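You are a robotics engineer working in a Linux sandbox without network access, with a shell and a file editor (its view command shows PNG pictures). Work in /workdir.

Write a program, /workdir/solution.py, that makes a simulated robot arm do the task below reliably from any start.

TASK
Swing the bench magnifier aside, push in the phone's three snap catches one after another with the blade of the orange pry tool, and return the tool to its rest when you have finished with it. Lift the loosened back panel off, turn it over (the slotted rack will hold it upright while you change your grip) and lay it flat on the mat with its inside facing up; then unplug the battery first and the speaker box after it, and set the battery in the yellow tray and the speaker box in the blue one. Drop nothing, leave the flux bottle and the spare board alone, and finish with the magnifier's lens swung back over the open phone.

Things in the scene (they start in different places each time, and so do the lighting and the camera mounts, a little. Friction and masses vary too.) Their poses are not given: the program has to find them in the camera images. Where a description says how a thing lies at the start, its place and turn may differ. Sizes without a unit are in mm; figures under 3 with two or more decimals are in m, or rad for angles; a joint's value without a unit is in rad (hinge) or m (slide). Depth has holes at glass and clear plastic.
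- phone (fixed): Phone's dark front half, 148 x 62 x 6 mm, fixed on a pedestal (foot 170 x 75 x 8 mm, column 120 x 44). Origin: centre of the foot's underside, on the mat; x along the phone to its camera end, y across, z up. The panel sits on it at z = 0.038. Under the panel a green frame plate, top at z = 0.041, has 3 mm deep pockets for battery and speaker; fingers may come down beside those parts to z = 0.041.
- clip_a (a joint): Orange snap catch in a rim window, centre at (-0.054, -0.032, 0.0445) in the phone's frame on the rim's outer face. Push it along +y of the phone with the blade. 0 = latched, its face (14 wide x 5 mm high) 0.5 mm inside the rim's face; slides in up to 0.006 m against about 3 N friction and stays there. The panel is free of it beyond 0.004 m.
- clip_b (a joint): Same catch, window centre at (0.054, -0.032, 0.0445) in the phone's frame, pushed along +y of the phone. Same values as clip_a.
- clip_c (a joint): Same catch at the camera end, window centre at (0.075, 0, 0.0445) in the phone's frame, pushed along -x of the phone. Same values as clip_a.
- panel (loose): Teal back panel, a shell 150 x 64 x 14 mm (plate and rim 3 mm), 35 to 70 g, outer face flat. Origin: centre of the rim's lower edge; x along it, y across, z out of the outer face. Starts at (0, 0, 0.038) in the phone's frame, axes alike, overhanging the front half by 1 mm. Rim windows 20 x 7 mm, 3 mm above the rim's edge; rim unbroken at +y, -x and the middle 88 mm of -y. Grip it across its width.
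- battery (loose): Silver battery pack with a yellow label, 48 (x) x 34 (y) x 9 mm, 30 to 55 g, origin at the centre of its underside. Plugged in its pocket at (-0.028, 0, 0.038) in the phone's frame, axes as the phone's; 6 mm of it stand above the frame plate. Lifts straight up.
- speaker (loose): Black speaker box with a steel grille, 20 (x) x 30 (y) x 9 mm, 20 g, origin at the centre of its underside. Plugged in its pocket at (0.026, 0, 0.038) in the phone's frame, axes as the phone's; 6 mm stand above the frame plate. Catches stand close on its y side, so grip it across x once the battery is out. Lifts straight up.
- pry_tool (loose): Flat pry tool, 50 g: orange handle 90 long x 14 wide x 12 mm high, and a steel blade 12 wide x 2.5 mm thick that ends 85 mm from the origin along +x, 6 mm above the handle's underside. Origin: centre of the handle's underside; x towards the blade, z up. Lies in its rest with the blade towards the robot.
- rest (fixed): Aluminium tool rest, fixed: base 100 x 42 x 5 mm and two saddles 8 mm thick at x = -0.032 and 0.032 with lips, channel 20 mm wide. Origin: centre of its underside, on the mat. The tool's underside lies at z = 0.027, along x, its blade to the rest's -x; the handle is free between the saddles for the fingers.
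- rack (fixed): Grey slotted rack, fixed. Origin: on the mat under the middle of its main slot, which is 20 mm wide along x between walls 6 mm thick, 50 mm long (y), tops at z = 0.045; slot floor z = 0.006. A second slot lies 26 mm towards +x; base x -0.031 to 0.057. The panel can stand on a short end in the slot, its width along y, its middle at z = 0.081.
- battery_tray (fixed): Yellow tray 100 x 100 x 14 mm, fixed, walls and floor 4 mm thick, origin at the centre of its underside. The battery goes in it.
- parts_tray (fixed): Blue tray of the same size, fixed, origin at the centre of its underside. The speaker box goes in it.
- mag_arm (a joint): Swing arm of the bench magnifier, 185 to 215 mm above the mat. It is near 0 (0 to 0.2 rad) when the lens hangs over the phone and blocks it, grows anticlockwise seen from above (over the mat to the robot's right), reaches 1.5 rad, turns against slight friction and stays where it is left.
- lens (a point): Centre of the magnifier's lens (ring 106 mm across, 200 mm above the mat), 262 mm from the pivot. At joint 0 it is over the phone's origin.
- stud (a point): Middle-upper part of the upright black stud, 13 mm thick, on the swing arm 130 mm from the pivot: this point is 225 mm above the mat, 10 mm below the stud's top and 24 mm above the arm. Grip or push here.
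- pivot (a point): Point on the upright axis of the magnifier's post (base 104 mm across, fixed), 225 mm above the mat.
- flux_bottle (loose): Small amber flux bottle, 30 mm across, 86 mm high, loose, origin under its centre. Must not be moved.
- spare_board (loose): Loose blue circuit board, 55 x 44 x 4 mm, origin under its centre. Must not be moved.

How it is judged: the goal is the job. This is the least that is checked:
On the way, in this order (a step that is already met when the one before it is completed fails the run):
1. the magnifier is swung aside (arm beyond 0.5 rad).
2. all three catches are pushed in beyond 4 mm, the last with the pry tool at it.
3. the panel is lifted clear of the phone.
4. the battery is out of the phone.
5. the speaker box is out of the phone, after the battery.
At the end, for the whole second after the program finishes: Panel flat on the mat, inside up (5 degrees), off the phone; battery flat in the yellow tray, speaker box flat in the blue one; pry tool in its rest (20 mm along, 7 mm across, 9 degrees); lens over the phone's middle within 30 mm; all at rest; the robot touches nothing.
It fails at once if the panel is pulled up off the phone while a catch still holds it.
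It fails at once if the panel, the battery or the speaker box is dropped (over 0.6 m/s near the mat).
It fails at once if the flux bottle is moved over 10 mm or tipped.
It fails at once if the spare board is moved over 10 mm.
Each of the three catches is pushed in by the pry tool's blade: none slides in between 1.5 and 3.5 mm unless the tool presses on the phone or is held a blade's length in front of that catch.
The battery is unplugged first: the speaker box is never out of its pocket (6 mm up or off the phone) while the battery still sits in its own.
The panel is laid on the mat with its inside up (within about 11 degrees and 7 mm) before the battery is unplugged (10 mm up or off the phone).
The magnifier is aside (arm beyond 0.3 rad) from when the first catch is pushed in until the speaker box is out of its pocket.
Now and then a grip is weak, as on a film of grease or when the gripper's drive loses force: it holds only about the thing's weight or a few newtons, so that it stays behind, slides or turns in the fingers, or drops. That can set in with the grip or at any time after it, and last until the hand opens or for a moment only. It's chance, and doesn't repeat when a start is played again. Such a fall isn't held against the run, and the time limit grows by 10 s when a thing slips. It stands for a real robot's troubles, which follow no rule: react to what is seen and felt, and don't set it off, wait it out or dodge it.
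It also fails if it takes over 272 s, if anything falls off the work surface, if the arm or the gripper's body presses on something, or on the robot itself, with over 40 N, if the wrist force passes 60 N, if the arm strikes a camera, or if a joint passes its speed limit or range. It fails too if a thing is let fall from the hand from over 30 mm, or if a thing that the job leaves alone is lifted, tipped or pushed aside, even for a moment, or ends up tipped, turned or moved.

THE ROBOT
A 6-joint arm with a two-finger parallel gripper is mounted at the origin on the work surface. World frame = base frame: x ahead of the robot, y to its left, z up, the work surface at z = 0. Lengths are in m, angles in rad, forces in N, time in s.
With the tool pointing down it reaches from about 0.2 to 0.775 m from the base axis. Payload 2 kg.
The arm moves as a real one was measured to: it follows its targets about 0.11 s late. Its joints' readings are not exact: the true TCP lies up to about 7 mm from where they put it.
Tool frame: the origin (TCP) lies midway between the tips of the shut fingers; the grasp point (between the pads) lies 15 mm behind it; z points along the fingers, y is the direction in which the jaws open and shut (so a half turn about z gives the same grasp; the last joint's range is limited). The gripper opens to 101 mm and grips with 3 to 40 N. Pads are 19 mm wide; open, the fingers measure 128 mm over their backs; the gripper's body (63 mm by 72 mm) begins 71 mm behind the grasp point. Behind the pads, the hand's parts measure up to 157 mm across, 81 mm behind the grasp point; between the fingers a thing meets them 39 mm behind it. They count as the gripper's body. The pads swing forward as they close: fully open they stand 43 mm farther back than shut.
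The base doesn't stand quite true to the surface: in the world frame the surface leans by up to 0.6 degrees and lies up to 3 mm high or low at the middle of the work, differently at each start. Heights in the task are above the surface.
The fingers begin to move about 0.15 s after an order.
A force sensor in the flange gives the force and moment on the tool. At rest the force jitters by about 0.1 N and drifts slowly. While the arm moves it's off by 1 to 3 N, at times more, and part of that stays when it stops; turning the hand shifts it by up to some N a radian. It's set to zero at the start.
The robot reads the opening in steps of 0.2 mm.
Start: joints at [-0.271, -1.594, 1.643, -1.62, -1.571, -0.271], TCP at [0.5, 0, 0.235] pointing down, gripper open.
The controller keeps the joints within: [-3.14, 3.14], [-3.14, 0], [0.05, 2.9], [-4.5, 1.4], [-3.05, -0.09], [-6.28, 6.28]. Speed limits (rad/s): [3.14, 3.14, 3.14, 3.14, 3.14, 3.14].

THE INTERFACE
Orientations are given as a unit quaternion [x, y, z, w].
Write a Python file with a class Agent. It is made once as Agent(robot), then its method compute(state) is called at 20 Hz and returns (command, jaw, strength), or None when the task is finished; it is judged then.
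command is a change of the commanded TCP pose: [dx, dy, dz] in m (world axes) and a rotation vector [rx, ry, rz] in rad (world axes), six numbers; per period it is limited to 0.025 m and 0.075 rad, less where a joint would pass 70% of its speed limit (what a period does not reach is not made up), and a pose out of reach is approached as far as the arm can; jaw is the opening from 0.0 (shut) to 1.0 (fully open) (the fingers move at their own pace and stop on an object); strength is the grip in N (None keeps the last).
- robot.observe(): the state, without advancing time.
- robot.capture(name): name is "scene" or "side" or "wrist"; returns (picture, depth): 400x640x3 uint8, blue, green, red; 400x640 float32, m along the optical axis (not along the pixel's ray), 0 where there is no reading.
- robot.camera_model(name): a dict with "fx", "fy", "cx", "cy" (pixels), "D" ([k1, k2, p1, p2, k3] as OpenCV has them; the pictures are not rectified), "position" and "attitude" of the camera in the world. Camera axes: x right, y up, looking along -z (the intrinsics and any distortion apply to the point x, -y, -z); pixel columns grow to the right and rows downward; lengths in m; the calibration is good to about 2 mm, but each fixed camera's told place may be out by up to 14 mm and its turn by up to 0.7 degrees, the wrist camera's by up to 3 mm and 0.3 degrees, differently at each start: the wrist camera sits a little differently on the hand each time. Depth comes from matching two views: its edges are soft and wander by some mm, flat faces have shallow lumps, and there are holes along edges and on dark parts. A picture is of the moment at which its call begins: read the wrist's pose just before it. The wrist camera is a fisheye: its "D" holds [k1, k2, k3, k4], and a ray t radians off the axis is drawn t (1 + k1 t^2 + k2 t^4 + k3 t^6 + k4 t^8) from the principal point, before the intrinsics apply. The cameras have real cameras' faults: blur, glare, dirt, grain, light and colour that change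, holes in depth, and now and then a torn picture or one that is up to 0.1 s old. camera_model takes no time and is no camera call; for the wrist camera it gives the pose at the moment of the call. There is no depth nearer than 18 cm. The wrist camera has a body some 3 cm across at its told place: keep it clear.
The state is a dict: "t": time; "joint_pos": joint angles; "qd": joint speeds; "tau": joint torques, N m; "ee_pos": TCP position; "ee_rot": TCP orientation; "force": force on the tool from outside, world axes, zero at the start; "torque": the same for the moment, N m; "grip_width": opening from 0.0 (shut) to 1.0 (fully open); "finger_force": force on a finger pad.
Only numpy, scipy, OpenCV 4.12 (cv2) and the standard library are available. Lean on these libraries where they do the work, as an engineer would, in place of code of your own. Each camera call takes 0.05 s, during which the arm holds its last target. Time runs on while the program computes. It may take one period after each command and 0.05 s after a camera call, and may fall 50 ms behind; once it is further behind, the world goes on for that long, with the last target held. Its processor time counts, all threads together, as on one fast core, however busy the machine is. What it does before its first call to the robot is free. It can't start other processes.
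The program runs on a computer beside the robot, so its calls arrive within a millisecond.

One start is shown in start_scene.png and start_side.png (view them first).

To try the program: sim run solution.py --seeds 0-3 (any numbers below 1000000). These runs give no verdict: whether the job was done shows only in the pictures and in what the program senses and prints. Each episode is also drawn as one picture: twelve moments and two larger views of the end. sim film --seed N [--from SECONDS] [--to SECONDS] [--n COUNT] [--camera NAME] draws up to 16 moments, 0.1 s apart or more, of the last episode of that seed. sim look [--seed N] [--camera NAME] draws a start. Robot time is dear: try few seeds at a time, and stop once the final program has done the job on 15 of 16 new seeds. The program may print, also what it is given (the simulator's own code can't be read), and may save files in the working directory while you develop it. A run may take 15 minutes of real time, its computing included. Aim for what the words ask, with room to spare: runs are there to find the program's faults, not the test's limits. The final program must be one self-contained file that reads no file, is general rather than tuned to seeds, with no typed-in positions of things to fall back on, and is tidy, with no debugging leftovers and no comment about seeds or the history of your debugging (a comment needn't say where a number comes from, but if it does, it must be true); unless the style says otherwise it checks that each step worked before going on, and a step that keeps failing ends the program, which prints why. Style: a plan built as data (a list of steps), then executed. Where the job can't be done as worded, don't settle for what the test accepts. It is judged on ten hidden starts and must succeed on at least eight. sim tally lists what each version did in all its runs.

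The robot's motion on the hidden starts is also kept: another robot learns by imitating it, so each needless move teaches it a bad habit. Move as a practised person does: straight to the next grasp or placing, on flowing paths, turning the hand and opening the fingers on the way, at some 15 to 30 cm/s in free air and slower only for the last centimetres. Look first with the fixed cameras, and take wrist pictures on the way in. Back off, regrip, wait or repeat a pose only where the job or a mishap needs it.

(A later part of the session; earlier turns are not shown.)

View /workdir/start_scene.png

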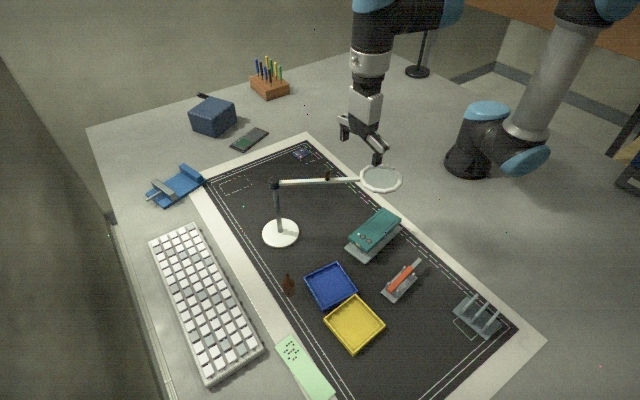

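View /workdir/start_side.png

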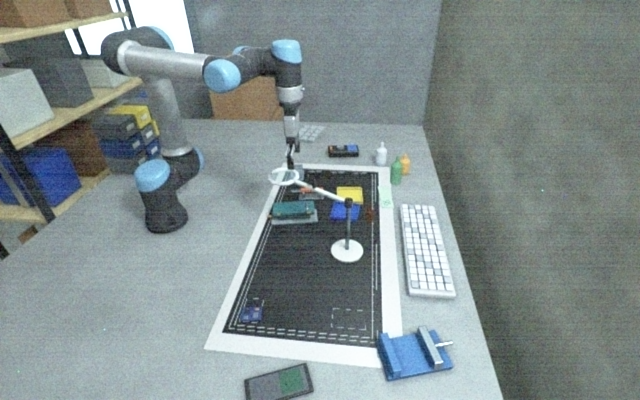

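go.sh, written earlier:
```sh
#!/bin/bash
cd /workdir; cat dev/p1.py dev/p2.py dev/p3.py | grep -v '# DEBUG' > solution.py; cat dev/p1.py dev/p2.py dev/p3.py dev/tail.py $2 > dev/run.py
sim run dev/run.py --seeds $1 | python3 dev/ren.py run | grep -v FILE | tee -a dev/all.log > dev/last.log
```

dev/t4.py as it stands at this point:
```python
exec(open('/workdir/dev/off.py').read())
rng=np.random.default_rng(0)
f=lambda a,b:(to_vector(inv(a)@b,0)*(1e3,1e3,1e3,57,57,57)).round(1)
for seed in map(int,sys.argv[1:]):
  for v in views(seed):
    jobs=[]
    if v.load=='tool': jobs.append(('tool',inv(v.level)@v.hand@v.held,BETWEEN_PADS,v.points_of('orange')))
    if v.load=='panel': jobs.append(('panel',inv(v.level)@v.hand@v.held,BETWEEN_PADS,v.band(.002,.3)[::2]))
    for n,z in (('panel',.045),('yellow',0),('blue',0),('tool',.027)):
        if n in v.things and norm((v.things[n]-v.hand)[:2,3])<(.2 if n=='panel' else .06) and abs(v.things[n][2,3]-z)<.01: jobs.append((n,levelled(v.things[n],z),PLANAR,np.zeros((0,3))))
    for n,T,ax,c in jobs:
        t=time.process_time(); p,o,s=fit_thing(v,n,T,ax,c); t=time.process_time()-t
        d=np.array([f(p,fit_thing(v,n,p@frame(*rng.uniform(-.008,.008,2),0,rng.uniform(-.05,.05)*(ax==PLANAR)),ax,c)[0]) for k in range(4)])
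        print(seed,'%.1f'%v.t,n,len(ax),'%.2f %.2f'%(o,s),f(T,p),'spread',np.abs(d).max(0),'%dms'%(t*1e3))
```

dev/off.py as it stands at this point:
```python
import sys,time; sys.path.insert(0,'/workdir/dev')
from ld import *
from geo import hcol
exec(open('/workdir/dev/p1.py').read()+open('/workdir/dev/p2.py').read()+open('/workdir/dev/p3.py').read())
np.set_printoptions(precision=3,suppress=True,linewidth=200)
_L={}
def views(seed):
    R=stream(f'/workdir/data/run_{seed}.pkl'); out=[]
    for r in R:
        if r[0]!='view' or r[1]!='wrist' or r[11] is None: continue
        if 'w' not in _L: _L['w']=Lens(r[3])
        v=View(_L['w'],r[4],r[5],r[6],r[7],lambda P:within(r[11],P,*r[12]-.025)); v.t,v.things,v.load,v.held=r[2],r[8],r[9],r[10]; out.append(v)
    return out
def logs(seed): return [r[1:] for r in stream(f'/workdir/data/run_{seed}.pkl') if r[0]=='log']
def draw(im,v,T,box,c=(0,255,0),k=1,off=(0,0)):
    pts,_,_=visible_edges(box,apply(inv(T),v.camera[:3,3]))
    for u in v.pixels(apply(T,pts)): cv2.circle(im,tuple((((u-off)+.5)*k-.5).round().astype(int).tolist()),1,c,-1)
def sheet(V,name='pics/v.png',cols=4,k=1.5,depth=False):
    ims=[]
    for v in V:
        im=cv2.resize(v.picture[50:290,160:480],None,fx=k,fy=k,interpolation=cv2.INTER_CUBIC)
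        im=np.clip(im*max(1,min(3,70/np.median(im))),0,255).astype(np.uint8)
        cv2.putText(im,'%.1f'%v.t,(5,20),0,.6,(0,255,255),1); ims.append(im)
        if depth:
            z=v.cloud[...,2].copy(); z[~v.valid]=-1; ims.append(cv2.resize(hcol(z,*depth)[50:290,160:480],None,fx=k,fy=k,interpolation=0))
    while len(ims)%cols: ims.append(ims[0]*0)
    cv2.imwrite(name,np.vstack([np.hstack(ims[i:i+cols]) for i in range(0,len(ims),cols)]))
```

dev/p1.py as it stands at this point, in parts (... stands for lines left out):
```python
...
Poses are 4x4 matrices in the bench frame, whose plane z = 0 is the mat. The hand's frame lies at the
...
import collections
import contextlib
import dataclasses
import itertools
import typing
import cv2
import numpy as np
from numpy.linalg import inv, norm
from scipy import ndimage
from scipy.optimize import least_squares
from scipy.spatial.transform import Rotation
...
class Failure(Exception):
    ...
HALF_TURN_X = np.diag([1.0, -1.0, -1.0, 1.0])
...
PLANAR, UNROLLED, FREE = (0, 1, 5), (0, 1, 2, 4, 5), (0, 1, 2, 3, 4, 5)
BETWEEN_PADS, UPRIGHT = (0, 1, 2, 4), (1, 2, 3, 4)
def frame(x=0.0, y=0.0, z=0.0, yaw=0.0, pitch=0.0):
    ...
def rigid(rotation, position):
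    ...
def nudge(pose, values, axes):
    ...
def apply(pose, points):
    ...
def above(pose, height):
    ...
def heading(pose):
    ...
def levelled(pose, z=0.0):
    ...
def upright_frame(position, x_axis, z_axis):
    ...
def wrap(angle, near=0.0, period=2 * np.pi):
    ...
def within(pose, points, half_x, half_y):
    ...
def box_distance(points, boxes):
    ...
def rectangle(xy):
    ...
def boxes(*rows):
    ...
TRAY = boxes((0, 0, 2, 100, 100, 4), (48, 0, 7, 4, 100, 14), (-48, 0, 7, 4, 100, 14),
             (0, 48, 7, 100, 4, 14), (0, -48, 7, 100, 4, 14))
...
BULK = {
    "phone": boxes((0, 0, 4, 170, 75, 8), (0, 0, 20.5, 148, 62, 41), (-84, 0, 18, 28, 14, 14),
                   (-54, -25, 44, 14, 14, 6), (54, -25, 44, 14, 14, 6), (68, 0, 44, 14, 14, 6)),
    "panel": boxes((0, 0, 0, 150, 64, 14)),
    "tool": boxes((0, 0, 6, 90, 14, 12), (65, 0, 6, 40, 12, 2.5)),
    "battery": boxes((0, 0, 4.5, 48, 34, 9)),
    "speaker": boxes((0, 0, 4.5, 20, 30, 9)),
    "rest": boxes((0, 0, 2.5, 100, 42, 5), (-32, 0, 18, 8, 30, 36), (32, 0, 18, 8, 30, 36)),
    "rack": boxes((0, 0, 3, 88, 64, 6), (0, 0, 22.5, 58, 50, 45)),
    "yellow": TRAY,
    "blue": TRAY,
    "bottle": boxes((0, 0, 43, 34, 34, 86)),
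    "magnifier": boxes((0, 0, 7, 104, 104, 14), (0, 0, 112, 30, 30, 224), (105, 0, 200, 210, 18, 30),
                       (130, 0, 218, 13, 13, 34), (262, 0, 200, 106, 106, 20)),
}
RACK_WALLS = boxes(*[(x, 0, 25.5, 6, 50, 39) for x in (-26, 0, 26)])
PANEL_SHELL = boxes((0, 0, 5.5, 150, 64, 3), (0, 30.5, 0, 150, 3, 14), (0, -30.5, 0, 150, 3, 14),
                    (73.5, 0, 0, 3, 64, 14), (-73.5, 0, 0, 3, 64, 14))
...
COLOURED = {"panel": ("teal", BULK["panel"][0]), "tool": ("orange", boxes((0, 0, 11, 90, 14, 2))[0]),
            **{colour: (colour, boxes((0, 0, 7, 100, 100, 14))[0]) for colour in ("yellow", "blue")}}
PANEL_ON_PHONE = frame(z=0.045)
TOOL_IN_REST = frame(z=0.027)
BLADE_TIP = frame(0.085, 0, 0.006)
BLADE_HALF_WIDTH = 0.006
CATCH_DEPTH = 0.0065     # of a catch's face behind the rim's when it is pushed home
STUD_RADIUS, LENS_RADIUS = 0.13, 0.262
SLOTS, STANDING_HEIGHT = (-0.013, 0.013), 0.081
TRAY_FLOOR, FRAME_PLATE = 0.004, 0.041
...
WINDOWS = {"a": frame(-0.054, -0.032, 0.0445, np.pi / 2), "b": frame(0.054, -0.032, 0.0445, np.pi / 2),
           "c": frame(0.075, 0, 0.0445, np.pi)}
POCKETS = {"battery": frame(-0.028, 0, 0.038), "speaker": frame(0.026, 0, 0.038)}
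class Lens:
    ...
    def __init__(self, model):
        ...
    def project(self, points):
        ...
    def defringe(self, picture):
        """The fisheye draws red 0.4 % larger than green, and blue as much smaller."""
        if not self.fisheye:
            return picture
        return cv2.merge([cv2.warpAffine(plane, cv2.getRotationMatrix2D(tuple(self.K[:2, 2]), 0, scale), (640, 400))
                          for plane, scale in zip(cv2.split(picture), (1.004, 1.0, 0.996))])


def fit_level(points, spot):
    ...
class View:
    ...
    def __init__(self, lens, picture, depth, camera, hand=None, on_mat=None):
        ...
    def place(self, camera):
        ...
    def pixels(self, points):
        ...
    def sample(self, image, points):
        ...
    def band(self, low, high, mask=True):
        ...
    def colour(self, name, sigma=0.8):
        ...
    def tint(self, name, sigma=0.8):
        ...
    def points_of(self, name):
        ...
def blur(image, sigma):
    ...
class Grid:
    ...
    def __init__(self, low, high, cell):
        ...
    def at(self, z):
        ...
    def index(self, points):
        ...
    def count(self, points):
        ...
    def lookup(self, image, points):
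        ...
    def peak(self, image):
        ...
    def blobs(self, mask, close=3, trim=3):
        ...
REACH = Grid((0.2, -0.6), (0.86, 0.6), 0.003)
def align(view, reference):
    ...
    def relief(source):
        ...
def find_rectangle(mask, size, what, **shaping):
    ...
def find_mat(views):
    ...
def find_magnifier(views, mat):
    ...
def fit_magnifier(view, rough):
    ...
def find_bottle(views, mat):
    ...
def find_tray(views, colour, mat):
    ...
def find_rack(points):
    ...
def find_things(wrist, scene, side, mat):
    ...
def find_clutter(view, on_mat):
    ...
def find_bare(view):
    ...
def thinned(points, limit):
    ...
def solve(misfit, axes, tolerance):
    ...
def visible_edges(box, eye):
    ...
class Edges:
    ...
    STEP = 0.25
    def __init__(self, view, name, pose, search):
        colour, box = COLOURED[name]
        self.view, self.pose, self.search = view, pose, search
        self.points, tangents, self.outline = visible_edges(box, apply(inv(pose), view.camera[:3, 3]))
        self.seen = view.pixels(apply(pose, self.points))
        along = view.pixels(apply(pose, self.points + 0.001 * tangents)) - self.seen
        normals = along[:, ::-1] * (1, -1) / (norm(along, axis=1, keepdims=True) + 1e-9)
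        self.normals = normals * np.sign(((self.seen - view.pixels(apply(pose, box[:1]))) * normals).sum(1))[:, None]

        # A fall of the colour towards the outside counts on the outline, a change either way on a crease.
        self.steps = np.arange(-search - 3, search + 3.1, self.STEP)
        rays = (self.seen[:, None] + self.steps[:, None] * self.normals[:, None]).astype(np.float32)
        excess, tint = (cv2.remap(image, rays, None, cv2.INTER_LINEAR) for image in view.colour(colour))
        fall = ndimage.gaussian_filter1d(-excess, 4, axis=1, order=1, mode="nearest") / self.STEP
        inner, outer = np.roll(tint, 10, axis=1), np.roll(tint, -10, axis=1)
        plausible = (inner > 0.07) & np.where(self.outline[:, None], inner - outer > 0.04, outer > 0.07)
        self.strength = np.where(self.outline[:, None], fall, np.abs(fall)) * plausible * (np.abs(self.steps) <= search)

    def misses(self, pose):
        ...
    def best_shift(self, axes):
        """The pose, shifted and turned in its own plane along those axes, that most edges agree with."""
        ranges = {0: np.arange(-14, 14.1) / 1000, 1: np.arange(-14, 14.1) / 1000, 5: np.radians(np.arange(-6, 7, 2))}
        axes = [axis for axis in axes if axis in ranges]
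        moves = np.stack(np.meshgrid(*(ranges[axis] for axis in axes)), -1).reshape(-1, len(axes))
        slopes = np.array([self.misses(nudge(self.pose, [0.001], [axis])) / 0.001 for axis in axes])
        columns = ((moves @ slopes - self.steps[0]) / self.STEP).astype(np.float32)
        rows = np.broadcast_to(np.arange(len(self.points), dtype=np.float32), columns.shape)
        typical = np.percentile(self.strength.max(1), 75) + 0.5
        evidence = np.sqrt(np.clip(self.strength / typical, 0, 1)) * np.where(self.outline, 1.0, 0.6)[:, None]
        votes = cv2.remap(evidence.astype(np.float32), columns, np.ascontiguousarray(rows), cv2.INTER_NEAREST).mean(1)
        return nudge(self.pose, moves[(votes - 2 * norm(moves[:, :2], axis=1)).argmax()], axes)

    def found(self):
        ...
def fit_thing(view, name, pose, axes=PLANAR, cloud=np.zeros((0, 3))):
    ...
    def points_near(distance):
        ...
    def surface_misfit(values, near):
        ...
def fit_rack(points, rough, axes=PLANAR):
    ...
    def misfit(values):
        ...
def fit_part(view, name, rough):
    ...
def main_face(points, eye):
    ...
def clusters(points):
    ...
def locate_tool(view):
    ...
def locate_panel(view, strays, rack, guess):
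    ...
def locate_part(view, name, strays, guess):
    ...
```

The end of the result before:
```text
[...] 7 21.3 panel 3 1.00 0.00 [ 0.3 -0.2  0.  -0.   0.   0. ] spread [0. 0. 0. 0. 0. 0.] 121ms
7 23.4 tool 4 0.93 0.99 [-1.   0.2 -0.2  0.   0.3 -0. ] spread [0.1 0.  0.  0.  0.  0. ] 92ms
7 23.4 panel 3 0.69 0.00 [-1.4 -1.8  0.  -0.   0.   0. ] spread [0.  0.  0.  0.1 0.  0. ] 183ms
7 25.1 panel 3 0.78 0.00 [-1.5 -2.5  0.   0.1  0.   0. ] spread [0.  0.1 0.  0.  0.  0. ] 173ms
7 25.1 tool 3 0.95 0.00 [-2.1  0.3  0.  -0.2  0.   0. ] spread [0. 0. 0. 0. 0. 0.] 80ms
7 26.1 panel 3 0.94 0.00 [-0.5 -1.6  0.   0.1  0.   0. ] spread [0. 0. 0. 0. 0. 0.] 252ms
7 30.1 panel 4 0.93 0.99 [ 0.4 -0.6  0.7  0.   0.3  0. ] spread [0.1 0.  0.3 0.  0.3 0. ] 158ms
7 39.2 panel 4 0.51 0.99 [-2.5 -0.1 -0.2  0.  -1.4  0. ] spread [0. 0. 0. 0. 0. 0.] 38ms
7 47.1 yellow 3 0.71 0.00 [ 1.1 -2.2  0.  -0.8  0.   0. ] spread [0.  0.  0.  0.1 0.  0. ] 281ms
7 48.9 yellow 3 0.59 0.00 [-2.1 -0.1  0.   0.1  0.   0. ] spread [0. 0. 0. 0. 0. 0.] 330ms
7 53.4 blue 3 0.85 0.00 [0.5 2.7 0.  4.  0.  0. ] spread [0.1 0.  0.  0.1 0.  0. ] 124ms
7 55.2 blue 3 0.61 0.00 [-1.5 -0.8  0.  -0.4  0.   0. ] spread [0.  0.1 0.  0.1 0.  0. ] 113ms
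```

```bash
cd /workdir; export OMP_NUM_THREADS=1 OPENBLAS_NUM_THREADS=1; python3 dev/t4.py 2 | awk '{print $2,$3,$NF}' | tr '\n' ';'; python3 - <<'E'
exec(open('dev/off.py').read())
V=views(2); ims=[]
for v in V:
  if 20.5<v.t<23:
    T=fit_thing(v,'panel',levelled(v.things['panel'],.045))[0]
    print([round(float((inv(T)@fit_thing(v,'panel',T@frame(x))[0])[0,3]*1e3),1) for x in np.arange(-.012,.0121,.002)])
    k=4; off=(220,0); im=cv2.resize(v.picture[0:200,220:420],None,fx=k,fy=k,interpolation=cv2.INTER_CUBIC)
    t=cv2.resize(np.clip(v.colour('teal')[1]*600,0,255).astype(np.uint8)[0:200,220:420],None,fx=k,fy=k)
    draw(im,v,T,BULK['panel'][0],k=k,off=off); ims.append(np.vstack([im,np.dstack([t]*3)]))
cv2.imwrite('pics/v.png',np.hstack(ims))
E
```

View /workdir/pics/v.png

```text
2.0 panel 148ms;8.1 tool 22ms;9.5 tool 19ms;13.4 tool 23ms;13.4 panel 36ms;15.2 tool 35ms;15.2 panel 100ms;16.5 tool 25ms;16.5 panel 104ms;18.2 tool 28ms;18.2 panel 65ms;21.0 tool 27ms;21.0 panel 152ms;22.6 tool 28ms;22.6 panel 28ms;25.7 tool 22ms;27.4 tool 58ms;29.2 panel 219ms;33.2 panel 62ms;41.8 panel 42ms;55.2 yellow 111ms;57.1 yellow 50ms;66.9 blue 52ms;68.8 blue 52ms;[0.0, 0.0, 0.0, 0.0, 0.0, 0.0, 0.0, 0.0, 0.0, 0.0, 0.0, 0.0, 0.0]
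[-0.0, -0.0, -0.0, -0.0, -0.0, -0.0, -0.0, -0.0, 18.2, 18.2, 18.2, 18.2, 18.2]
```

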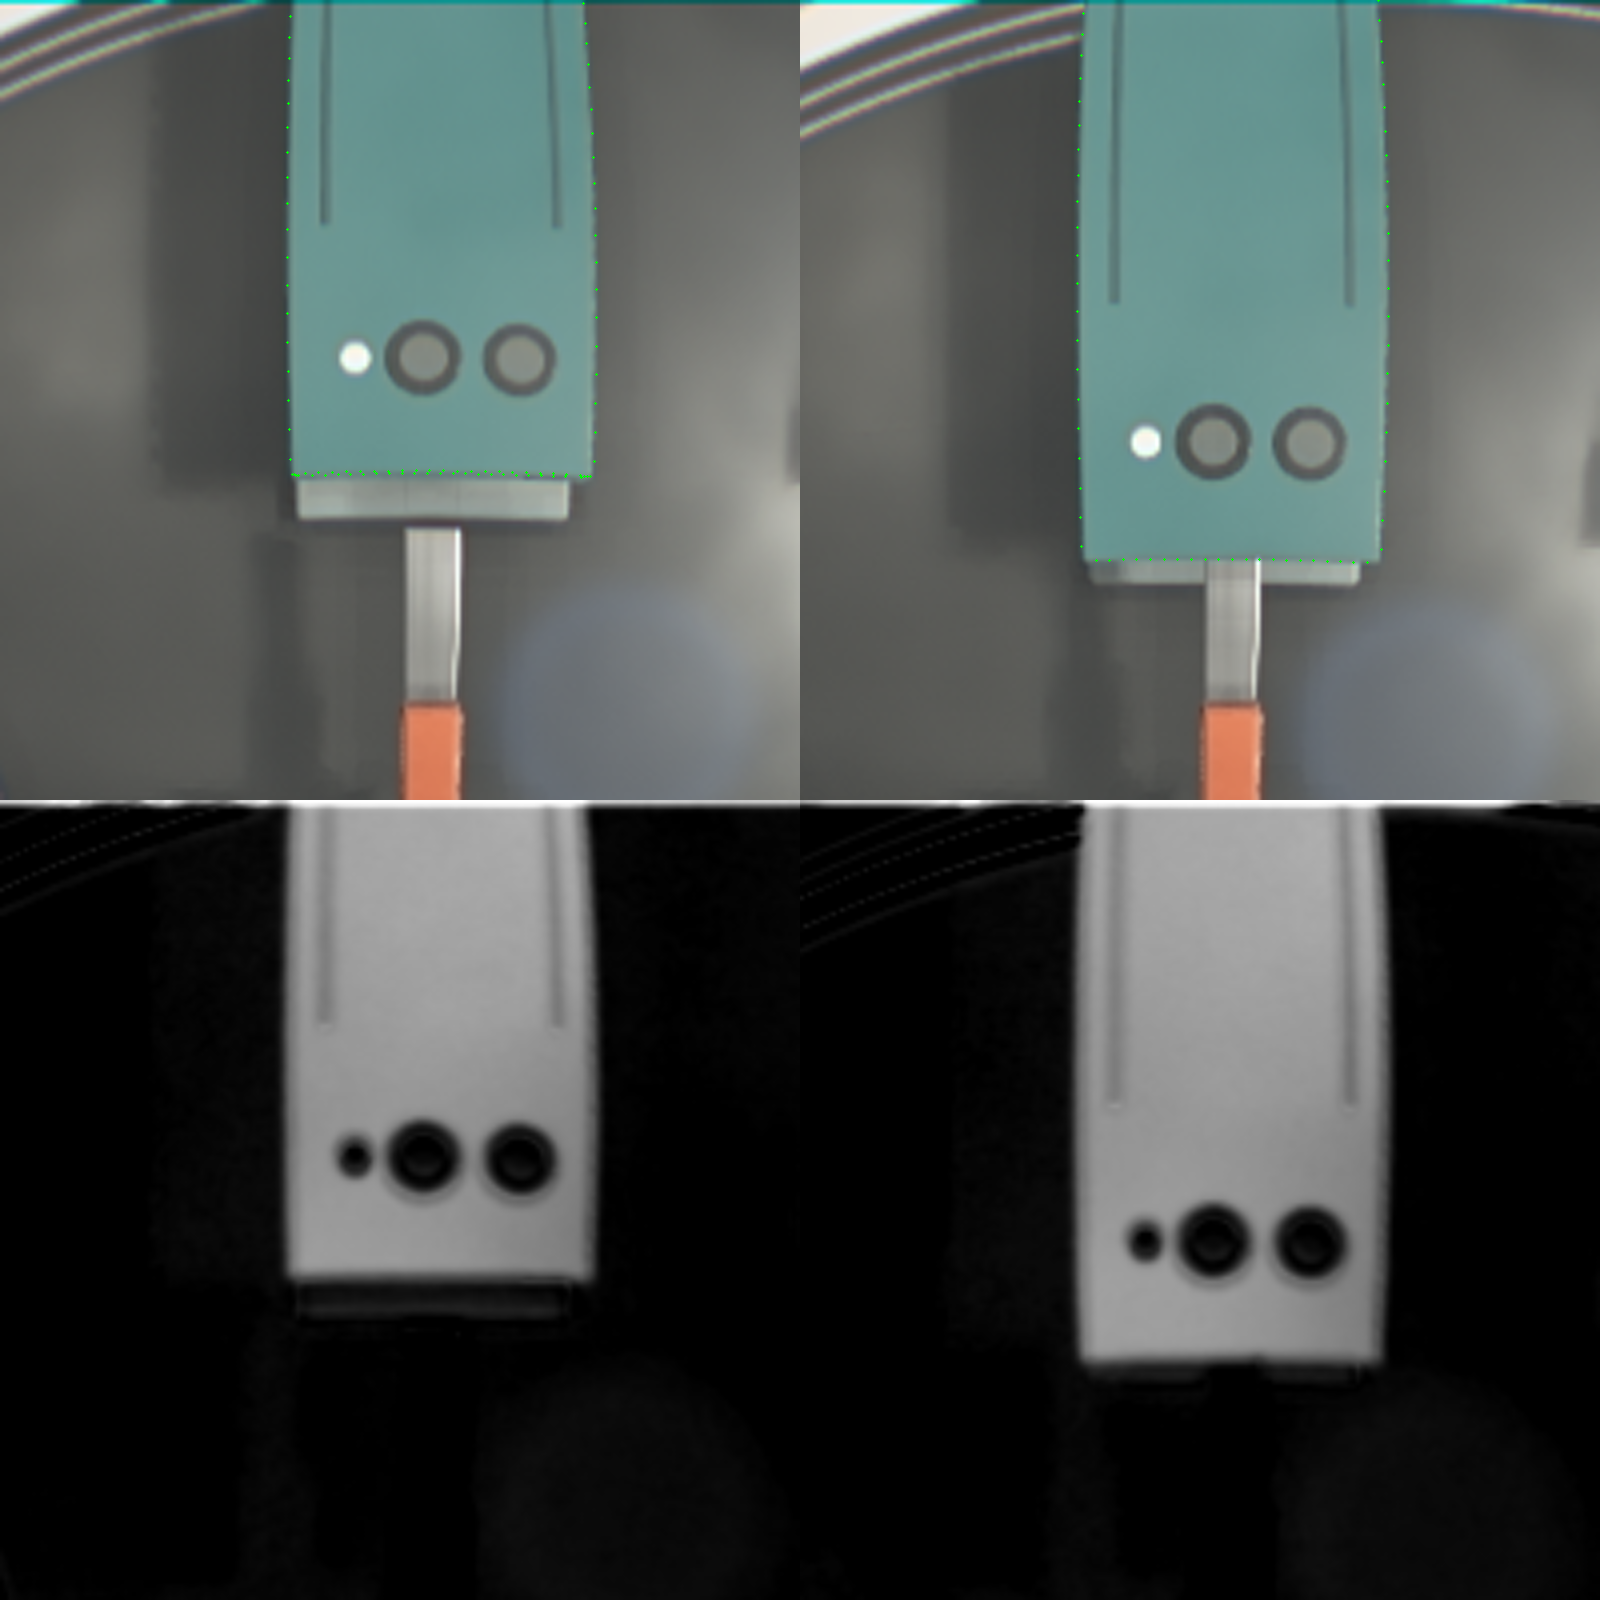

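```bash
cd /workdir; export OMP_NUM_THREADS=1 OPENBLAS_NUM_THREADS=1; python3 - <<'E'
s=open('dev/p1.py').read()
s=s.replace('''        return cv2.merge([cv2.warpAffine(plane, cv2.getRotationMatrix2D(tuple(self.K[:2, 2]), 0, scale), (640, 400))
                          for plane, scale in zip(cv2.split(picture), (1.004, 1.0, 0.996))])''','''        zooms = (cv2.getRotationMatrix2D(tuple(self.K[:2, 2]), 0, scale) for scale in (1.004, 1.0, 0.996))
        return cv2.merge([cv2.warpAffine(plane, zoom, (640, 400), borderMode=cv2.BORDER_REPLICATE)
                          for plane, zoom in zip(cv2.split(picture), zooms)])''')
s=s.replace('''        excess, tint = (cv2.remap(image, rays, None, cv2.INTER_LINEAR) for image in view.colour(colour))''','''        excess, tint = (cv2.remap(image, rays, None, cv2.INTER_LINEAR, borderMode=cv2.BORDER_REPLICATE)
                        for image in view.colour(colour))''')
s=s.replace('''        ranges = {0: np.arange(-14, 14.1) / 1000, 1: np.arange(-14, 14.1) / 1000, 5: np.radians(np.arange(-6, 7, 2))}''','''        shifts = np.linspace(-0.0135, 0.0135, 19)
        ranges = {0: shifts, 1: shifts, 5: np.radians(np.linspace(-5, 5, 5))}''')
s=s.replace('''columns = ((moves @ slopes - self.steps[0]) / self.STEP).astype(np.float32)''','''columns = moves.astype(np.float32) @ (slopes / self.STEP).astype(np.float32) + len(self.steps) // 2''')
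open('dev/p1.py','w').write(s)
E
python3 dev/t4.py 2 7| awk '{print $2,$3,$5,$NF}' | tr '\n' ';';  python3 dev/t4.py 2 7 | grep -E 'spread \[ '; time dev/go.sh 3-6; cat dev/last.log | grep -vE 'loose|choose reach catch [ab]|moved panel \[.{0,2}0\.|^  printed'
```

```text
2.0 panel 0.64 23ms;8.1 tool 0.98 20ms;9.5 tool 0.97 21ms;13.4 tool 0.98 17ms;13.4 panel 1.00 18ms;15.2 tool 0.98 22ms;15.2 panel 1.00 42ms;16.5 tool 0.98 17ms;16.5 panel 0.92 30ms;18.2 tool 0.98 20ms;18.2 panel 0.91 24ms;21.0 tool 0.95 14ms;21.0 panel 0.76 20ms;22.6 tool 0.95 22ms;22.6 panel 0.76 31ms;25.7 tool 0.93 13ms;27.4 tool 1.00 35ms;29.2 panel 1.00 27ms;33.2 panel 0.79 64ms;41.8 panel 0.48 54ms;55.2 yellow 0.69 32ms;57.1 yellow 0.45 35ms;66.9 blue 0.81 36ms;68.8 blue 0.48 39ms;2.0 panel 0.60 16ms;7.9 panel 0.65 18ms;7.9 tool 1.00 16ms;9.3 tool 0.98 21ms;9.3 panel 0.83 22ms;12.5 tool 1.00 16ms;12.5 panel 0.76 16ms;14.2 tool 1.00 12ms;14.2 panel 0.82 16ms;15.6 tool 1.00 15ms;15.6 panel 0.97 17ms;17.3 tool 1.00 13ms;17.3 panel 1.00 20ms;19.5 tool 1.00 21ms;19.5 panel 0.93 19ms;21.3 tool 0.98 20ms;21.3 panel 1.00 18ms;23.4 tool 0.91 17ms;23.4 panel 0.68 14ms;25.1 panel 0.77 18ms;25.1 tool 0.95 13ms;26.1 panel 0.94 15ms;30.1 panel 0.93 30ms;39.2 panel 0.51 27ms;47.1 yellow 0.72 16ms;48.9 yellow 0.59 19ms;53.4 blue 0.85 16ms;55.2 blue 0.62 18ms;seed 3: ran (64.77 s, 0.87 s of it while the program computed)
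  peaks (forces smoothed over 0.04 s; joint_speed as a share of its limit): {'wrist_N': 14.99, 'joint_speed': 0.54}
    0.0 s: survey the bench
    1.0 s: swing the magnifier aside
       travel [(0, 0.237), (20, 0.255)] [ 0.58 -0.16  0.26 -0.86  0.    0.  ]
    5.3 s: take the pry tool
       travel [(0, 0.261), (2, 0.262), (3, 0.263), (20, 0.072)] [0.44 0.24 0.07 2.94 0.   0.  ]
       see tool 1.0
       moved tool [ 2.8  5.2  0.  -2.4  0.   0. ]
       mount 0.6
    10.0 s: push catch a
       travel [(0, 0.055), (2, 0.061), (12, 0.083), (13, 0.083), (14, 0.083), (15, 0.08), (17, 0.07), (18, 0.061), (19, 0.046), (20, 0.034)] [ 0.44 -0.19  0.03  1.57  0.   -0.  ]
       see panel 0.95
       in hand [ 0.3 -0.2 -0.2  0.   0.4  0. ]
       tip [-9.7  1.6 -0.1] 0.9
       see panel 1.0
       in hand [ 0.7 -0.1  0.2  0.  -0.3  0. ]
       tip [ 7.5 -0.5  0.9] 0.9
    14.1 s: push catch b
       travel [(0, 0.034), (4, 0.046), (5, 0.052), (6, 0.058), (10, 0.071), (14, 0.058), (15, 0.052), (16, 0.046), (20, 0.034)] [ 0.55 -0.19  0.03  1.59  0.   -0.  ]
       see panel 0.99
       in hand [ 0.4 -0.2 -0.3  0.   0.4  0. ]
       tip [-13.    1.7   0.2] 1.1
       see panel 1.0
       moved panel [-1.3 -0.5  0.  -0.1  0.   0. ]
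       in hand [ 0.4 -0.1 -0.1  0.   0.2 -0. ]
       tip [ 7.3 -1.5 -1.2] 0.6
    17.1 s: push catch c
       choose reach catch c 9 0.055
       travel [(0, 0.034), (2, 0.052), (3, 0.06), (4, 0.066), (5, 0.072), (6, 0.076), (7, 0.08), (8, 0.08), (13, 0.08), (14, 0.076), (15, 0.072), (16, 0.065), (17, 0.059), (18, 0.052), (20, 0.034)] [ 0.66 -0.06  0.03  3.16  0.    0.  ]
       see panel 0.76
       moved panel [-2.8 -0.6  0.   0.1  0.   0. ]
       in hand [ 0.2 -0.1 -0.3  0.   0.1 -0. ]
       tip [-14.   -0.7   0.5] 0.4
       see panel 0.77
       in hand [ 0.2 -0.1 -0.1  0.  -0.  -0. ]
       tip [ 6.8 -0.4  0.2] 0.2
    20.9 s: return the pry tool
       travel [(0, 0.035), (2, 0.059), (3, 0.067), (4, 0.074), (11, 0.073), (16, 0.066), (18, 0.061), (20, 0.055)] [0.43 0.24 0.06 2.89 0.   0.01]
       in hand [ 0.3 -0.1 -0.1  0.  -0.  -0. ]
       rack 0.87 522 [-3.2  3.8 -0.3 -0.9  0.5 -0.1]
       down True -0.1
       see tool 0.98
       moved tool [-0.   0.2  0.  -0.1  0.   0. ]
    24.6 s: lift the panel
       choose grip the panel 2 0.055
       travel [(0, 0.06), (20, 0.065)] [ 0.5  -0.06  0.07  0.02  0.78 -0.01]
       see panel 1.0
       moved panel [ 4.3 -1.6  0.   0.   0.   0. ]
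    29.1 s: stand the panel in the rack
       choose stand the panel in the rack 1 0.055
       travel [(0, 0.071), (3, 0.08), (6, 0.095), (12, 0.125), (13, 0.129), (14, 0.132), (15, 0.134), (16, 0.133), (20, 0.125)] [ 0.57  0.06  0.13 -1.54 -0.8   0.  ]
       in hand [-2.   0.2 -0.5  0.   0.1  0. ]
       rack 0.89 298 [ 1.8  0.   0.4 -0.  -0.2 -0.6]
       down True -1.1
    34.4 s: change the grip
       choose grip the panel from inside 0 0.055
       standing [-0.   0.4 -0.9  0.  -0.1 -0.2]
    37.9 s: lay the panel inside up
       travel [(0, 0.125), (2, 0.129), (4, 0.131), (5, 0.132), (6, 0.132), (8, 0.126), (9, 0.121), (10, 0.115), (11, 0.106), (20, 0.035)] [ 0.47  0.09  0.04 -1.57 -0.79  0.  ]
       in hand [-0.4 -0.3 -1.   0.   2.6 -0. ]
       down True 2.7
       moved panel [ 3.3  0.7 -0.7  0.7  0.   0.2]
    41.0 s: unplug the battery
       choose grip the battery 1 0.055
       travel [(0, 0.047), (20, 0.082)] [ 0.47 -0.07  0.08 -3.12  0.    0.01]
       moved battery [-3.  -0.2  0.   0.   0.   0. ]
       height -2.0
    46.0 s: set the battery in the yellow tray
       choose reach the yellow tray 0 0.029
       travel [(0, 0.069), (4, 0.079), (9, 0.08), (10, 0.08), (11, 0.08), (12, 0.079), (13, 0.073), (20, 0.044)] [ 0.64  0.21  0.04 -3.14  0.    0.  ]
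       see yellow 0.72
       moved yellow [ 1.4 -1.6  0.   1.6  0.   0. ]
       down True 0.1
       moved battery [-0.3  0.6  0.   0.   0.   0. ]
    49.5 s: unplug the speaker
       choose grip the speaker 1 0.055
       travel [(0, 0.041), (7, 0.065), (8, 0.07), (9, 0.073), (20, 0.085)] [ 0.52 -0.07  0.08 -1.55 -0.01  0.  ]
       moved speaker [-2.9 -2.9  0.   0.   0.   0. ]
    52.9 s: set the speaker in the blue tray
       choose reach the blue tray 6 0.055
       travel [(0, 0.072), (2, 0.077), (8, 0.082), (9, 0.082), (20, 0.047)] [ 0.59  0.33  0.05 -1.57 -0.    0.  ]
       see blue 0.81
       moved blue [1.3 0.7 0.  1.1 0.  0. ]
       down True 0.1
       moved speaker [1.1 2.2 0.  0.  0.  0. ]
    56.7 s: swing the magnifier back
       travel [(0, 0.043), (17, 0.259), (20, 0.256)] [ 0.55 -0.32  0.26 -2.68  0.   -0.  ]
    63.1 s: check the lens
       lens 12.3 0.050373864058115725
    the job is done
seed 4: stopped at 38.56 s: the force at the wrist passed 60 N (38.56 s, 0.56 s of it while the program computed)
  peaks (forces smoothed over 0.04 s; joint_speed as a share of its limit): {'wrist_N': 61.25, 'joint_speed': 0.57}
    0.0 s: survey the bench
    0.8 s: swing the magnifier aside
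       travel [(0, 0.235), (20, 0.255)] [ 0.59 -0.05  0.26 -0.84  0.    0.  ]
    5.0 s: take the pry tool
       travel [(0, 0.26), (2, 0.262), (3, 0.263), (20, 0.072)] [0.46 0.39 0.07 2.94 0.   0.  ]
       see tool 1.0
       moved tool [5.2 7.  0.  6.6 0.  0. ]
       mount 0.8
    9.6 s: push catch a
       travel [(0, 0.055), (2, 0.06), (7, 0.073), (12, 0.083), (13, 0.083), (15, 0.08), (17, 0.07), (18, 0.06), (19, 0.046), (20, 0.034)] [ 0.47 -0.04  0.03  1.37  0.   -0.  ]
       see panel 0.94
       moved panel [-1.2  1.8  0.  -1.5  0.   0. ]
       in hand [ 0.1  0.2  0.2  0.  -0.4 -0. ]
       tip [-14.8  -1.8   1.9] 0.8
       see panel 1.0
       in hand [-0.1  0.1  0.   0.  -0.3 -0. ]
       tip [ 6.9 -0.1  0.3] 0.5
    13.9 s: push catch b
       travel [(0, 0.034), (4, 0.046), (5, 0.052), (6, 0.058), (10, 0.071), (14, 0.058), (15, 0.052), (16, 0.046), (20, 0.034)] [ 0.57 -0.06  0.03  1.35  0.   -0.  ]
       see panel 0.99
       in hand [ 0.   0.2 -0.   0.  -0.1 -0. ]
       tip [-13.8   1.3   0.3] 0.1
       see panel 0.99
       in hand [ 0.2  0.2  0.1  0.  -0.6 -0. ]
       tip [ 7.  -0.2  0.9] 1.1
    16.8 s: push catch c
       choose reach catch c 9 0.036
       travel [(0, 0.035), (2, 0.053), (3, 0.061), (4, 0.066), (5, 0.072), (6, 0.076), (7, 0.08), (8, 0.081), (13, 0.081), (14, 0.076), (15, 0.072), (16, 0.065), (17, 0.06), (18, 0.052), (20, 0.034)] [0.71 0.04 0.03 2.92 0.   0.  ]
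       see panel 0.77
       moved panel [-3.  -0.4  0.  -0.   0.   0. ]
       in hand [ 0.4  0.   0.1  0.  -0.5  0. ]
       tip [-14.   -0.4   1.5] 0.9
       see panel 0.77
       in hand [ 0.4  0.   0.1  0.  -0.3  0. ]
       tip [ 6.5 -0.2  0.8] 0.7
    20.5 s: return the pry tool
       travel [(0, 0.035), (2, 0.058), (5, 0.115), (7, 0.116), (8, 0.114), (18, 0.06), (20, 0.055)] [0.45 0.38 0.05 3.05 0.   0.01]
       in hand [ 0.1 -0.1  0.1  0.  -0.2 -0. ]
       rack 0.94 1256 [-2.6  3.3 -0.7 -0.2  0.6 -0.1]
       down True -0.1
       see tool 1.0
       moved tool [-0.1  0.2  0.   0.1  0.   0. ]
    24.5 s: lift the panel
       choose grip the panel 5 0.055
       travel [(0, 0.06), (20, 0.065)] [0.53 0.08 0.07 2.92 0.79 0.01]
       see panel 0.98
       moved panel [ 1.8 -2.   0.   0.2  0.   0. ]
    27.9 s: stand the panel in the rack
       choose stand the panel in the rack 1 0.055
       travel [(0, 0.072), (3, 0.08), (6, 0.095), (7, 0.101), (8, 0.106), (9, 0.112), (10, 0.118), (11, 0.123), (16, 0.132), (20, 0.124)] [ 0.46  0.2   0.12  1.72 -0.77 -0.  ]
       in hand [ 1.8  0.2  0.2  0.  -0.2  0. ]
       rack 0.79 225 [ 4.2 -0.   3.2 -0.  -0.5  0.8]
       down True -1.5
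    33.1 s: change the grip
       choose grip the panel from inside 0 0.055
       standing [ 0.  -0.7  3.1 -0.  -0.  -0.2]
    36.7 s: lay the panel inside up
       travel [(0, 0.126), (3, 0.135), (16, 0.262), (17, 0.266), (18, 0.264), (20, 0.035)] [ 0.53 -0.19  0.04  1.83 -0.79 -0.  ]
seed 5: ran (62.9 s, 1.0 s of it while the program computed)
  peaks (forces smoothed over 0.04 s; joint_speed as a share of its limit): {'wrist_N': 10.12, 'joint_speed': 0.57}
    0.0 s: survey the bench
    1.0 s: swing the magnifier aside
       travel [(0, 0.239), (20, 0.255)] [ 0.6  -0.12  0.26 -0.89  0.    0.  ]
    5.2 s: take the pry tool
       travel [(0, 0.26), (2, 0.262), (3, 0.263), (4, 0.26), (20, 0.072)] [0.53 0.13 0.07 3.32 0.   0.  ]
       see tool 0.98
       moved tool [ 8.4  0.7  0.  -0.7  0.   0. ]
       mount -0.4
    9.9 s: push catch a
       travel [(0, 0.057), (3, 0.062), (8, 0.083), (9, 0.083), (10, 0.083), (12, 0.083), (13, 0.08), (17, 0.067), (18, 0.058), (20, 0.034)] [ 0.47 -0.13  0.03  1.5   0.    0.  ]
       see panel 0.9
       moved panel [-1.3  5.8  0.  -3.3  0.   0. ]
       in hand [ 0.4  0.4  0.   0.   0.1 -0. ]
       tip [-20.   -3.3   0.3] 0.4
       see panel 1.0
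       in hand [0.2 0.4 0.  0.  0.2 0. ]
       tip [ 7.3  0.  -0.2] 0.4
    14.1 s: push catch b
       travel [(0, 0.034), (4, 0.046), (5, 0.052), (6, 0.058), (10, 0.071), (11, 0.068), (14, 0.058), (15, 0.052), (16, 0.046), (20, 0.034)] [ 0.57 -0.13  0.03  1.44 -0.   -0.  ]
       see panel 0.84
       in hand [ 0.5  0.5  0.1  0.  -0.1  0. ]
       tip [-13.5   1.5   0.9] 0.6
       see panel 1.0
       in hand [ 0.4  0.5  0.2  0.  -0.3 -0. ]
       tip [7.5 0.1 0.5] 0.7
    17.1 s: push catch c
       choose reach catch c 3 0.024
       travel [(0, 0.035), (2, 0.047), (3, 0.059), (5, 0.068), (6, 0.072), (7, 0.076), (8, 0.079), (9, 0.081), (12, 0.081), (13, 0.078), (14, 0.073), (17, 0.059), (20, 0.035)] [ 0.69 -0.06  0.03  2.49  0.   -0.  ]
       see panel 0.82
       moved panel [-4.  -0.6  0.   0.1  0.   0. ]
       in hand [ 0.   0.3 -0.1  0.   0.2 -0. ]
       tip [-18.3  -2.2   0.4] 0.4
       see panel 0.91
       in hand [ 0.2  0.1 -0.   0.   0.2  0. ]
       tip [ 5.  -2.1  0.1] 0.4
    20.8 s: return the pry tool
       travel [(0, 0.035), (2, 0.059), (3, 0.066), (4, 0.072), (5, 0.076), (6, 0.081), (10, 0.084), (11, 0.081), (17, 0.062), (20, 0.057)] [ 0.52  0.13  0.06  3.3  -0.    0.  ]
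       in hand [ 0.   0.   0.   0.   0.2 -0. ]
       rack 0.94 1357 [ 0.8  3.8 -0.2 -2.   0.   0.1]
       down True -0.0
       see tool 0.98
       moved tool [-0.2  0.3  0.  -0.1  0.   0. ]
    24.0 s: lift the panel
       choose grip the panel 4 0.055
       travel [(0, 0.062), (20, 0.067)] [ 0.52  0.    0.07  3.01  0.65 -0.  ]
       see panel 1.0
    26.8 s: stand the panel in the rack
       choose stand the panel in the rack 1 0.055
       travel [(0, 0.068), (2, 0.076), (6, 0.093), (11, 0.116), (18, 0.132), (20, 0.127)] [ 0.48  0.29  0.13  1.76 -0.92  0.  ]
       in hand [ 1.6 -0.5  0.2  0.  -0.3 -0. ]
       rack 0.86 240 [ 3.1  0.   3.4  0.  -0.   0.7]
       down True -0.8
    31.8 s: change the grip
       choose grip the panel from inside 0 0.055
       standing [-0.   0.   1.8  0.   0.5  0.1]
    35.6 s: lay the panel inside up
       travel [(0, 0.128), (3, 0.138), (12, 0.095), (14, 0.081), (20, 0.035)] [ 0.49 -0.16  0.04  3.4  -0.79 -0.  ]
       in hand [ 3.2  0.6  0.2  0.  -1.   0. ]
       down True 3.1
    39.3 s: could not lay the panel inside up: the panel does not lie flat
       choose look for the panel 0 0.032
       travel [(0, 0.102), (20, 0.13)] [ 0.57 -0.14  0.13  3.39  0.    0.  ]
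       see yellow 0.77
       moved yellow [-0.6 -0.4  0.  -3.7  0.   0. ]
       see blue 0.46
       found panel [ 0.501 -0.154  0.008  0.232 -0.002 -3.131]
    40.9 s: unplug the battery
       choose grip the battery 1 0.055
       travel [(0, 0.13), (20, 0.082)] [ 0.5   0.    0.08  3.02 -0.   -0.01]
       moved battery [-0.4 -0.   0.   0.   0.   0. ]
       height 1.4
    44.8 s: set the battery in the yellow tray
       choose reach the yellow tray 6 0.055
       travel [(0, 0.073), (5, 0.075), (10, 0.074), (20, 0.046)] [ 0.62  0.3   0.05  3.08  0.   -0.  ]
       see yellow 0.75
       moved yellow [-0.4 -6.4  0.   0.4  0.   0. ]
       down True 0.0
       moved battery [ 0.4 -0.1  0.   0.   0.   0. ]
    48.2 s: unplug the speaker
       choose grip the speaker 1 0.055
       travel [(0, 0.045), (20, 0.084)] [ 0.56 -0.01  0.08  4.59  0.01 -0.  ]
       moved speaker [ 3.5 -2.6  0.   0.   0.   0. ]
    51.5 s: set the speaker in the blue tray
       choose reach the blue tray 6 0.053
       travel [(0, 0.075), (6, 0.081), (9, 0.075), (20, 0.046)] [ 0.7   0.1   0.05  4.71 -0.   -0.  ]
       see blue 0.83
       moved blue [-0.4 -3.3  0.   2.1  0.   0. ]
       down True -0.0
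       moved speaker [1.4 0.6 0.  0.  0.  0. ]
    54.4 s: could not set the speaker in the blue tray: the speaker does not lie flat in its tray
       choose look for the speaker 0 0.055
       travel [(0, 0.098), (20, 0.13)] [0.69 0.17 0.13 4.75 0.   0.  ]
       see yellow 0.35
       see blue 0.98
       moved blue [ 2.2 -1.4  0.   0.2  0.   0. ]
       found speaker [ 0.691  0.103  0.006 -3.045  0.013 -0.013]
    55.6 s: swing the magnifier back
       travel [(0, 0.13), (16, 0.249), (18, 0.258), (20, 0.255)] [ 0.56 -0.26  0.26  3.45 -0.   -0.  ]
    61.2 s: check the lens
       lens 9.5 0.05414618358850953
    the job is done
seed 6: ran (66.02 s, 0.92 s of it while the program computed)
  peaks (forces smoothed over 0.04 s; joint_speed as a share of its limit): {'wrist_N': 20.3, 'joint_speed': 0.53}
    0.0 s: survey the bench
    1.1 s: swing the magnifier aside
       travel [(0, 0.23), (16, 0.259), (20, 0.255)] [ 0.53 -0.21  0.26 -0.83  0.    0.  ]
    5.5 s: take the pry tool
       travel [(0, 0.261), (2, 0.262), (3, 0.256), (20, 0.072)] [0.52 0.32 0.07 2.97 0.   0.  ]
       see tool 0.98
       moved tool [ 7.9  5.5  0.  -1.5  0.   0. ]
       mount -0.1
    10.5 s: push catch a
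       travel [(0, 0.055), (2, 0.061), (12, 0.08), (16, 0.078), (17, 0.072), (18, 0.065), (19, 0.052), (20, 0.034)] [ 0.41 -0.22  0.03  1.52  0.   -0.  ]
       see panel 0.87
       in hand [-0.1  0.2 -0.1  0.  -0.3 -0. ]
       tip [-14.6  -0.6   1.4] 0.4
       see panel 0.97
       in hand [-0.5  0.1 -0.1  0.  -0.5 -0. ]
       tip [ 7.2 -0.1  0.8] 0.8
    15.3 s: push catch b
       travel [(0, 0.034), (4, 0.046), (5, 0.052), (6, 0.058), (10, 0.071), (11, 0.068), (14, 0.058), (15, 0.052), (16, 0.046), (20, 0.034)] [ 0.51 -0.23  0.03  1.49  0.   -0.  ]
       see panel 0.53
       in hand [-0.4  0.2  0.1  0.  -0.6 -0. ]
       tip [-14.1   1.    1.4] 1.1
       see panel 0.72
       in hand [-0.3  0.  -0.1  0.  -0.3  0. ]
       tip [7.2 0.  0.5] 0.6
    18.4 s: push catch c
       choose reach catch c 9 0.055
       travel [(0, 0.035), (2, 0.053), (3, 0.061), (4, 0.066), (5, 0.072), (6, 0.076), (7, 0.08), (8, 0.081), (13, 0.081), (14, 0.076), (15, 0.072), (16, 0.066), (17, 0.06), (18, 0.053), (20, 0.035)] [ 0.64 -0.11  0.03  3.06  0.    0.  ]
       see panel 0.71
       moved panel [-3.3 -0.1  0.  -0.1  0.   0. ]
       in hand [ 0.2 -0.1 -0.1  0.  -0.2  0. ]
       tip [-14.5  -0.6   1.2] 0.3
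       see panel 0.72
       in hand [-0.1 -0.3 -0.   0.  -0.  -0. ]
       tip [ 6.8 -0.7  0.2] 0.1
    22.2 s: return the pry tool
       travel [(0, 0.035), (2, 0.059), (3, 0.065), (4, 0.073), (18, 0.061), (20, 0.055)] [0.51 0.31 0.06 2.94 0.01 0.01]
       in hand [ 0.1 -0.  -0.2  0.  -0.  -0. ]
       rack 0.85 968 [ 0.1  3.3 -0.1 -5.8  0.5 -0.3]
       down True -0.1
       see tool 1.0
       moved tool [-0.1  0.2  0.  -0.1  0.   0. ]
    26.1 s: lift the panel
       choose grip the panel 3 0.055
       travel [(0, 0.06), (20, 0.068)] [ 0.46 -0.09  0.07  3.06  0.53  0.  ]
       see panel 0.94
    29.9 s: stand the panel in the rack
       choose stand the panel in the rack 0 0.055
       travel [(0, 0.067), (3, 0.076), (12, 0.127), (13, 0.132), (14, 0.135), (15, 0.137), (16, 0.137), (20, 0.129)] [ 0.41  0.04  0.13  4.5  -1.05  0.01]
       in hand [ 1.8 -1.8 -0.2  0.  -0.5  0. ]
       rack 0.74 191 [ 0.3  0.  -0.5 -0.  -0.2 -0.5]
       down True -2.0
    35.2 s: change the grip
       choose grip the panel from inside 0 0.055
       standing [-0.   1.6 -1.9 -0.  -0.6 -0.3]
    39.0 s: lay the panel inside up
       travel [(0, 0.123), (2, 0.127), (4, 0.13), (5, 0.132), (6, 0.131), (8, 0.126), (9, 0.122), (10, 0.117), (11, 0.111), (12, 0.106), (13, 0.099), (14, 0.091), (16, 0.073), (17, 0.058), (20, 0.035)] [ 0.49  0.17  0.04  4.45 -0.78  0.  ]
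       in hand [-0.7  0.9  1.3  0.   0.8  0. ]
       down True 0.1
    42.5 s: unplug the battery
       choose grip the battery 1 0.055
       travel [(0, 0.046), (8, 0.064), (10, 0.07), (20, 0.082)] [ 0.44 -0.09  0.08  3.06  0.01 -0.01]
       moved battery [-1.5 -4.1  0.   0.   0.   0. ]
       height -3.0
    47.6 s: set the battery in the yellow tray
       choose reach the yellow tray 6 0.029
       travel [(0, 0.069), (4, 0.079), (5, 0.08), (20, 0.044)] [ 0.63  0.13  0.04  3.14  0.   -0.  ]
       see yellow 0.65
       moved yellow [ 0.8 -0.6  0.  -3.6  0.   0. ]
       down True 0.1
       moved battery [2.1 0.8 0.  0.  0.  0. ]
    51.0 s: unplug the speaker
       choose grip the speaker 1 0.055
       travel [(0, 0.041), (20, 0.084)] [ 0.49 -0.1   0.08  4.63  0.01  0.01]
       moved speaker [ 2.7 -0.7  0.   0.   0.   0. ]
    54.4 s: set the speaker in the blue tray
       choose reach the blue tray 23 0.055
       travel [(0, 0.07), (3, 0.075), (5, 0.073), (20, 0.046)] [ 0.64  0.25  0.05  4.52 -0.    0.  ]
       see blue 0.82
       moved blue [-1.8 -2.7  0.  -0.4  0.   0. ]
       down True 0.0
       moved speaker [ 0.6 -0.7  0.   0.   0.   0. ]
    58.1 s: swing the magnifier back
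       travel [(0, 0.043), (17, 0.258), (20, 0.256)] [ 0.5  -0.35  0.26  3.5   0.   -0.  ]
    64.3 s: check the lens
       lens 8.5 0.050169605243413073
    the job is done
seed 3 drawn, picture: /workdir/pics/film_39_3.png
seed 4 drawn, picture: /workdir/pics/film_39_4.png
seed 5 drawn, picture: /workdir/pics/film_39_5.png
seed 6 drawn, picture: /workdir/pics/film_39_6.png
4 run

real	1m53.155s
user	0m0.099s
sys	0m0.017s
```

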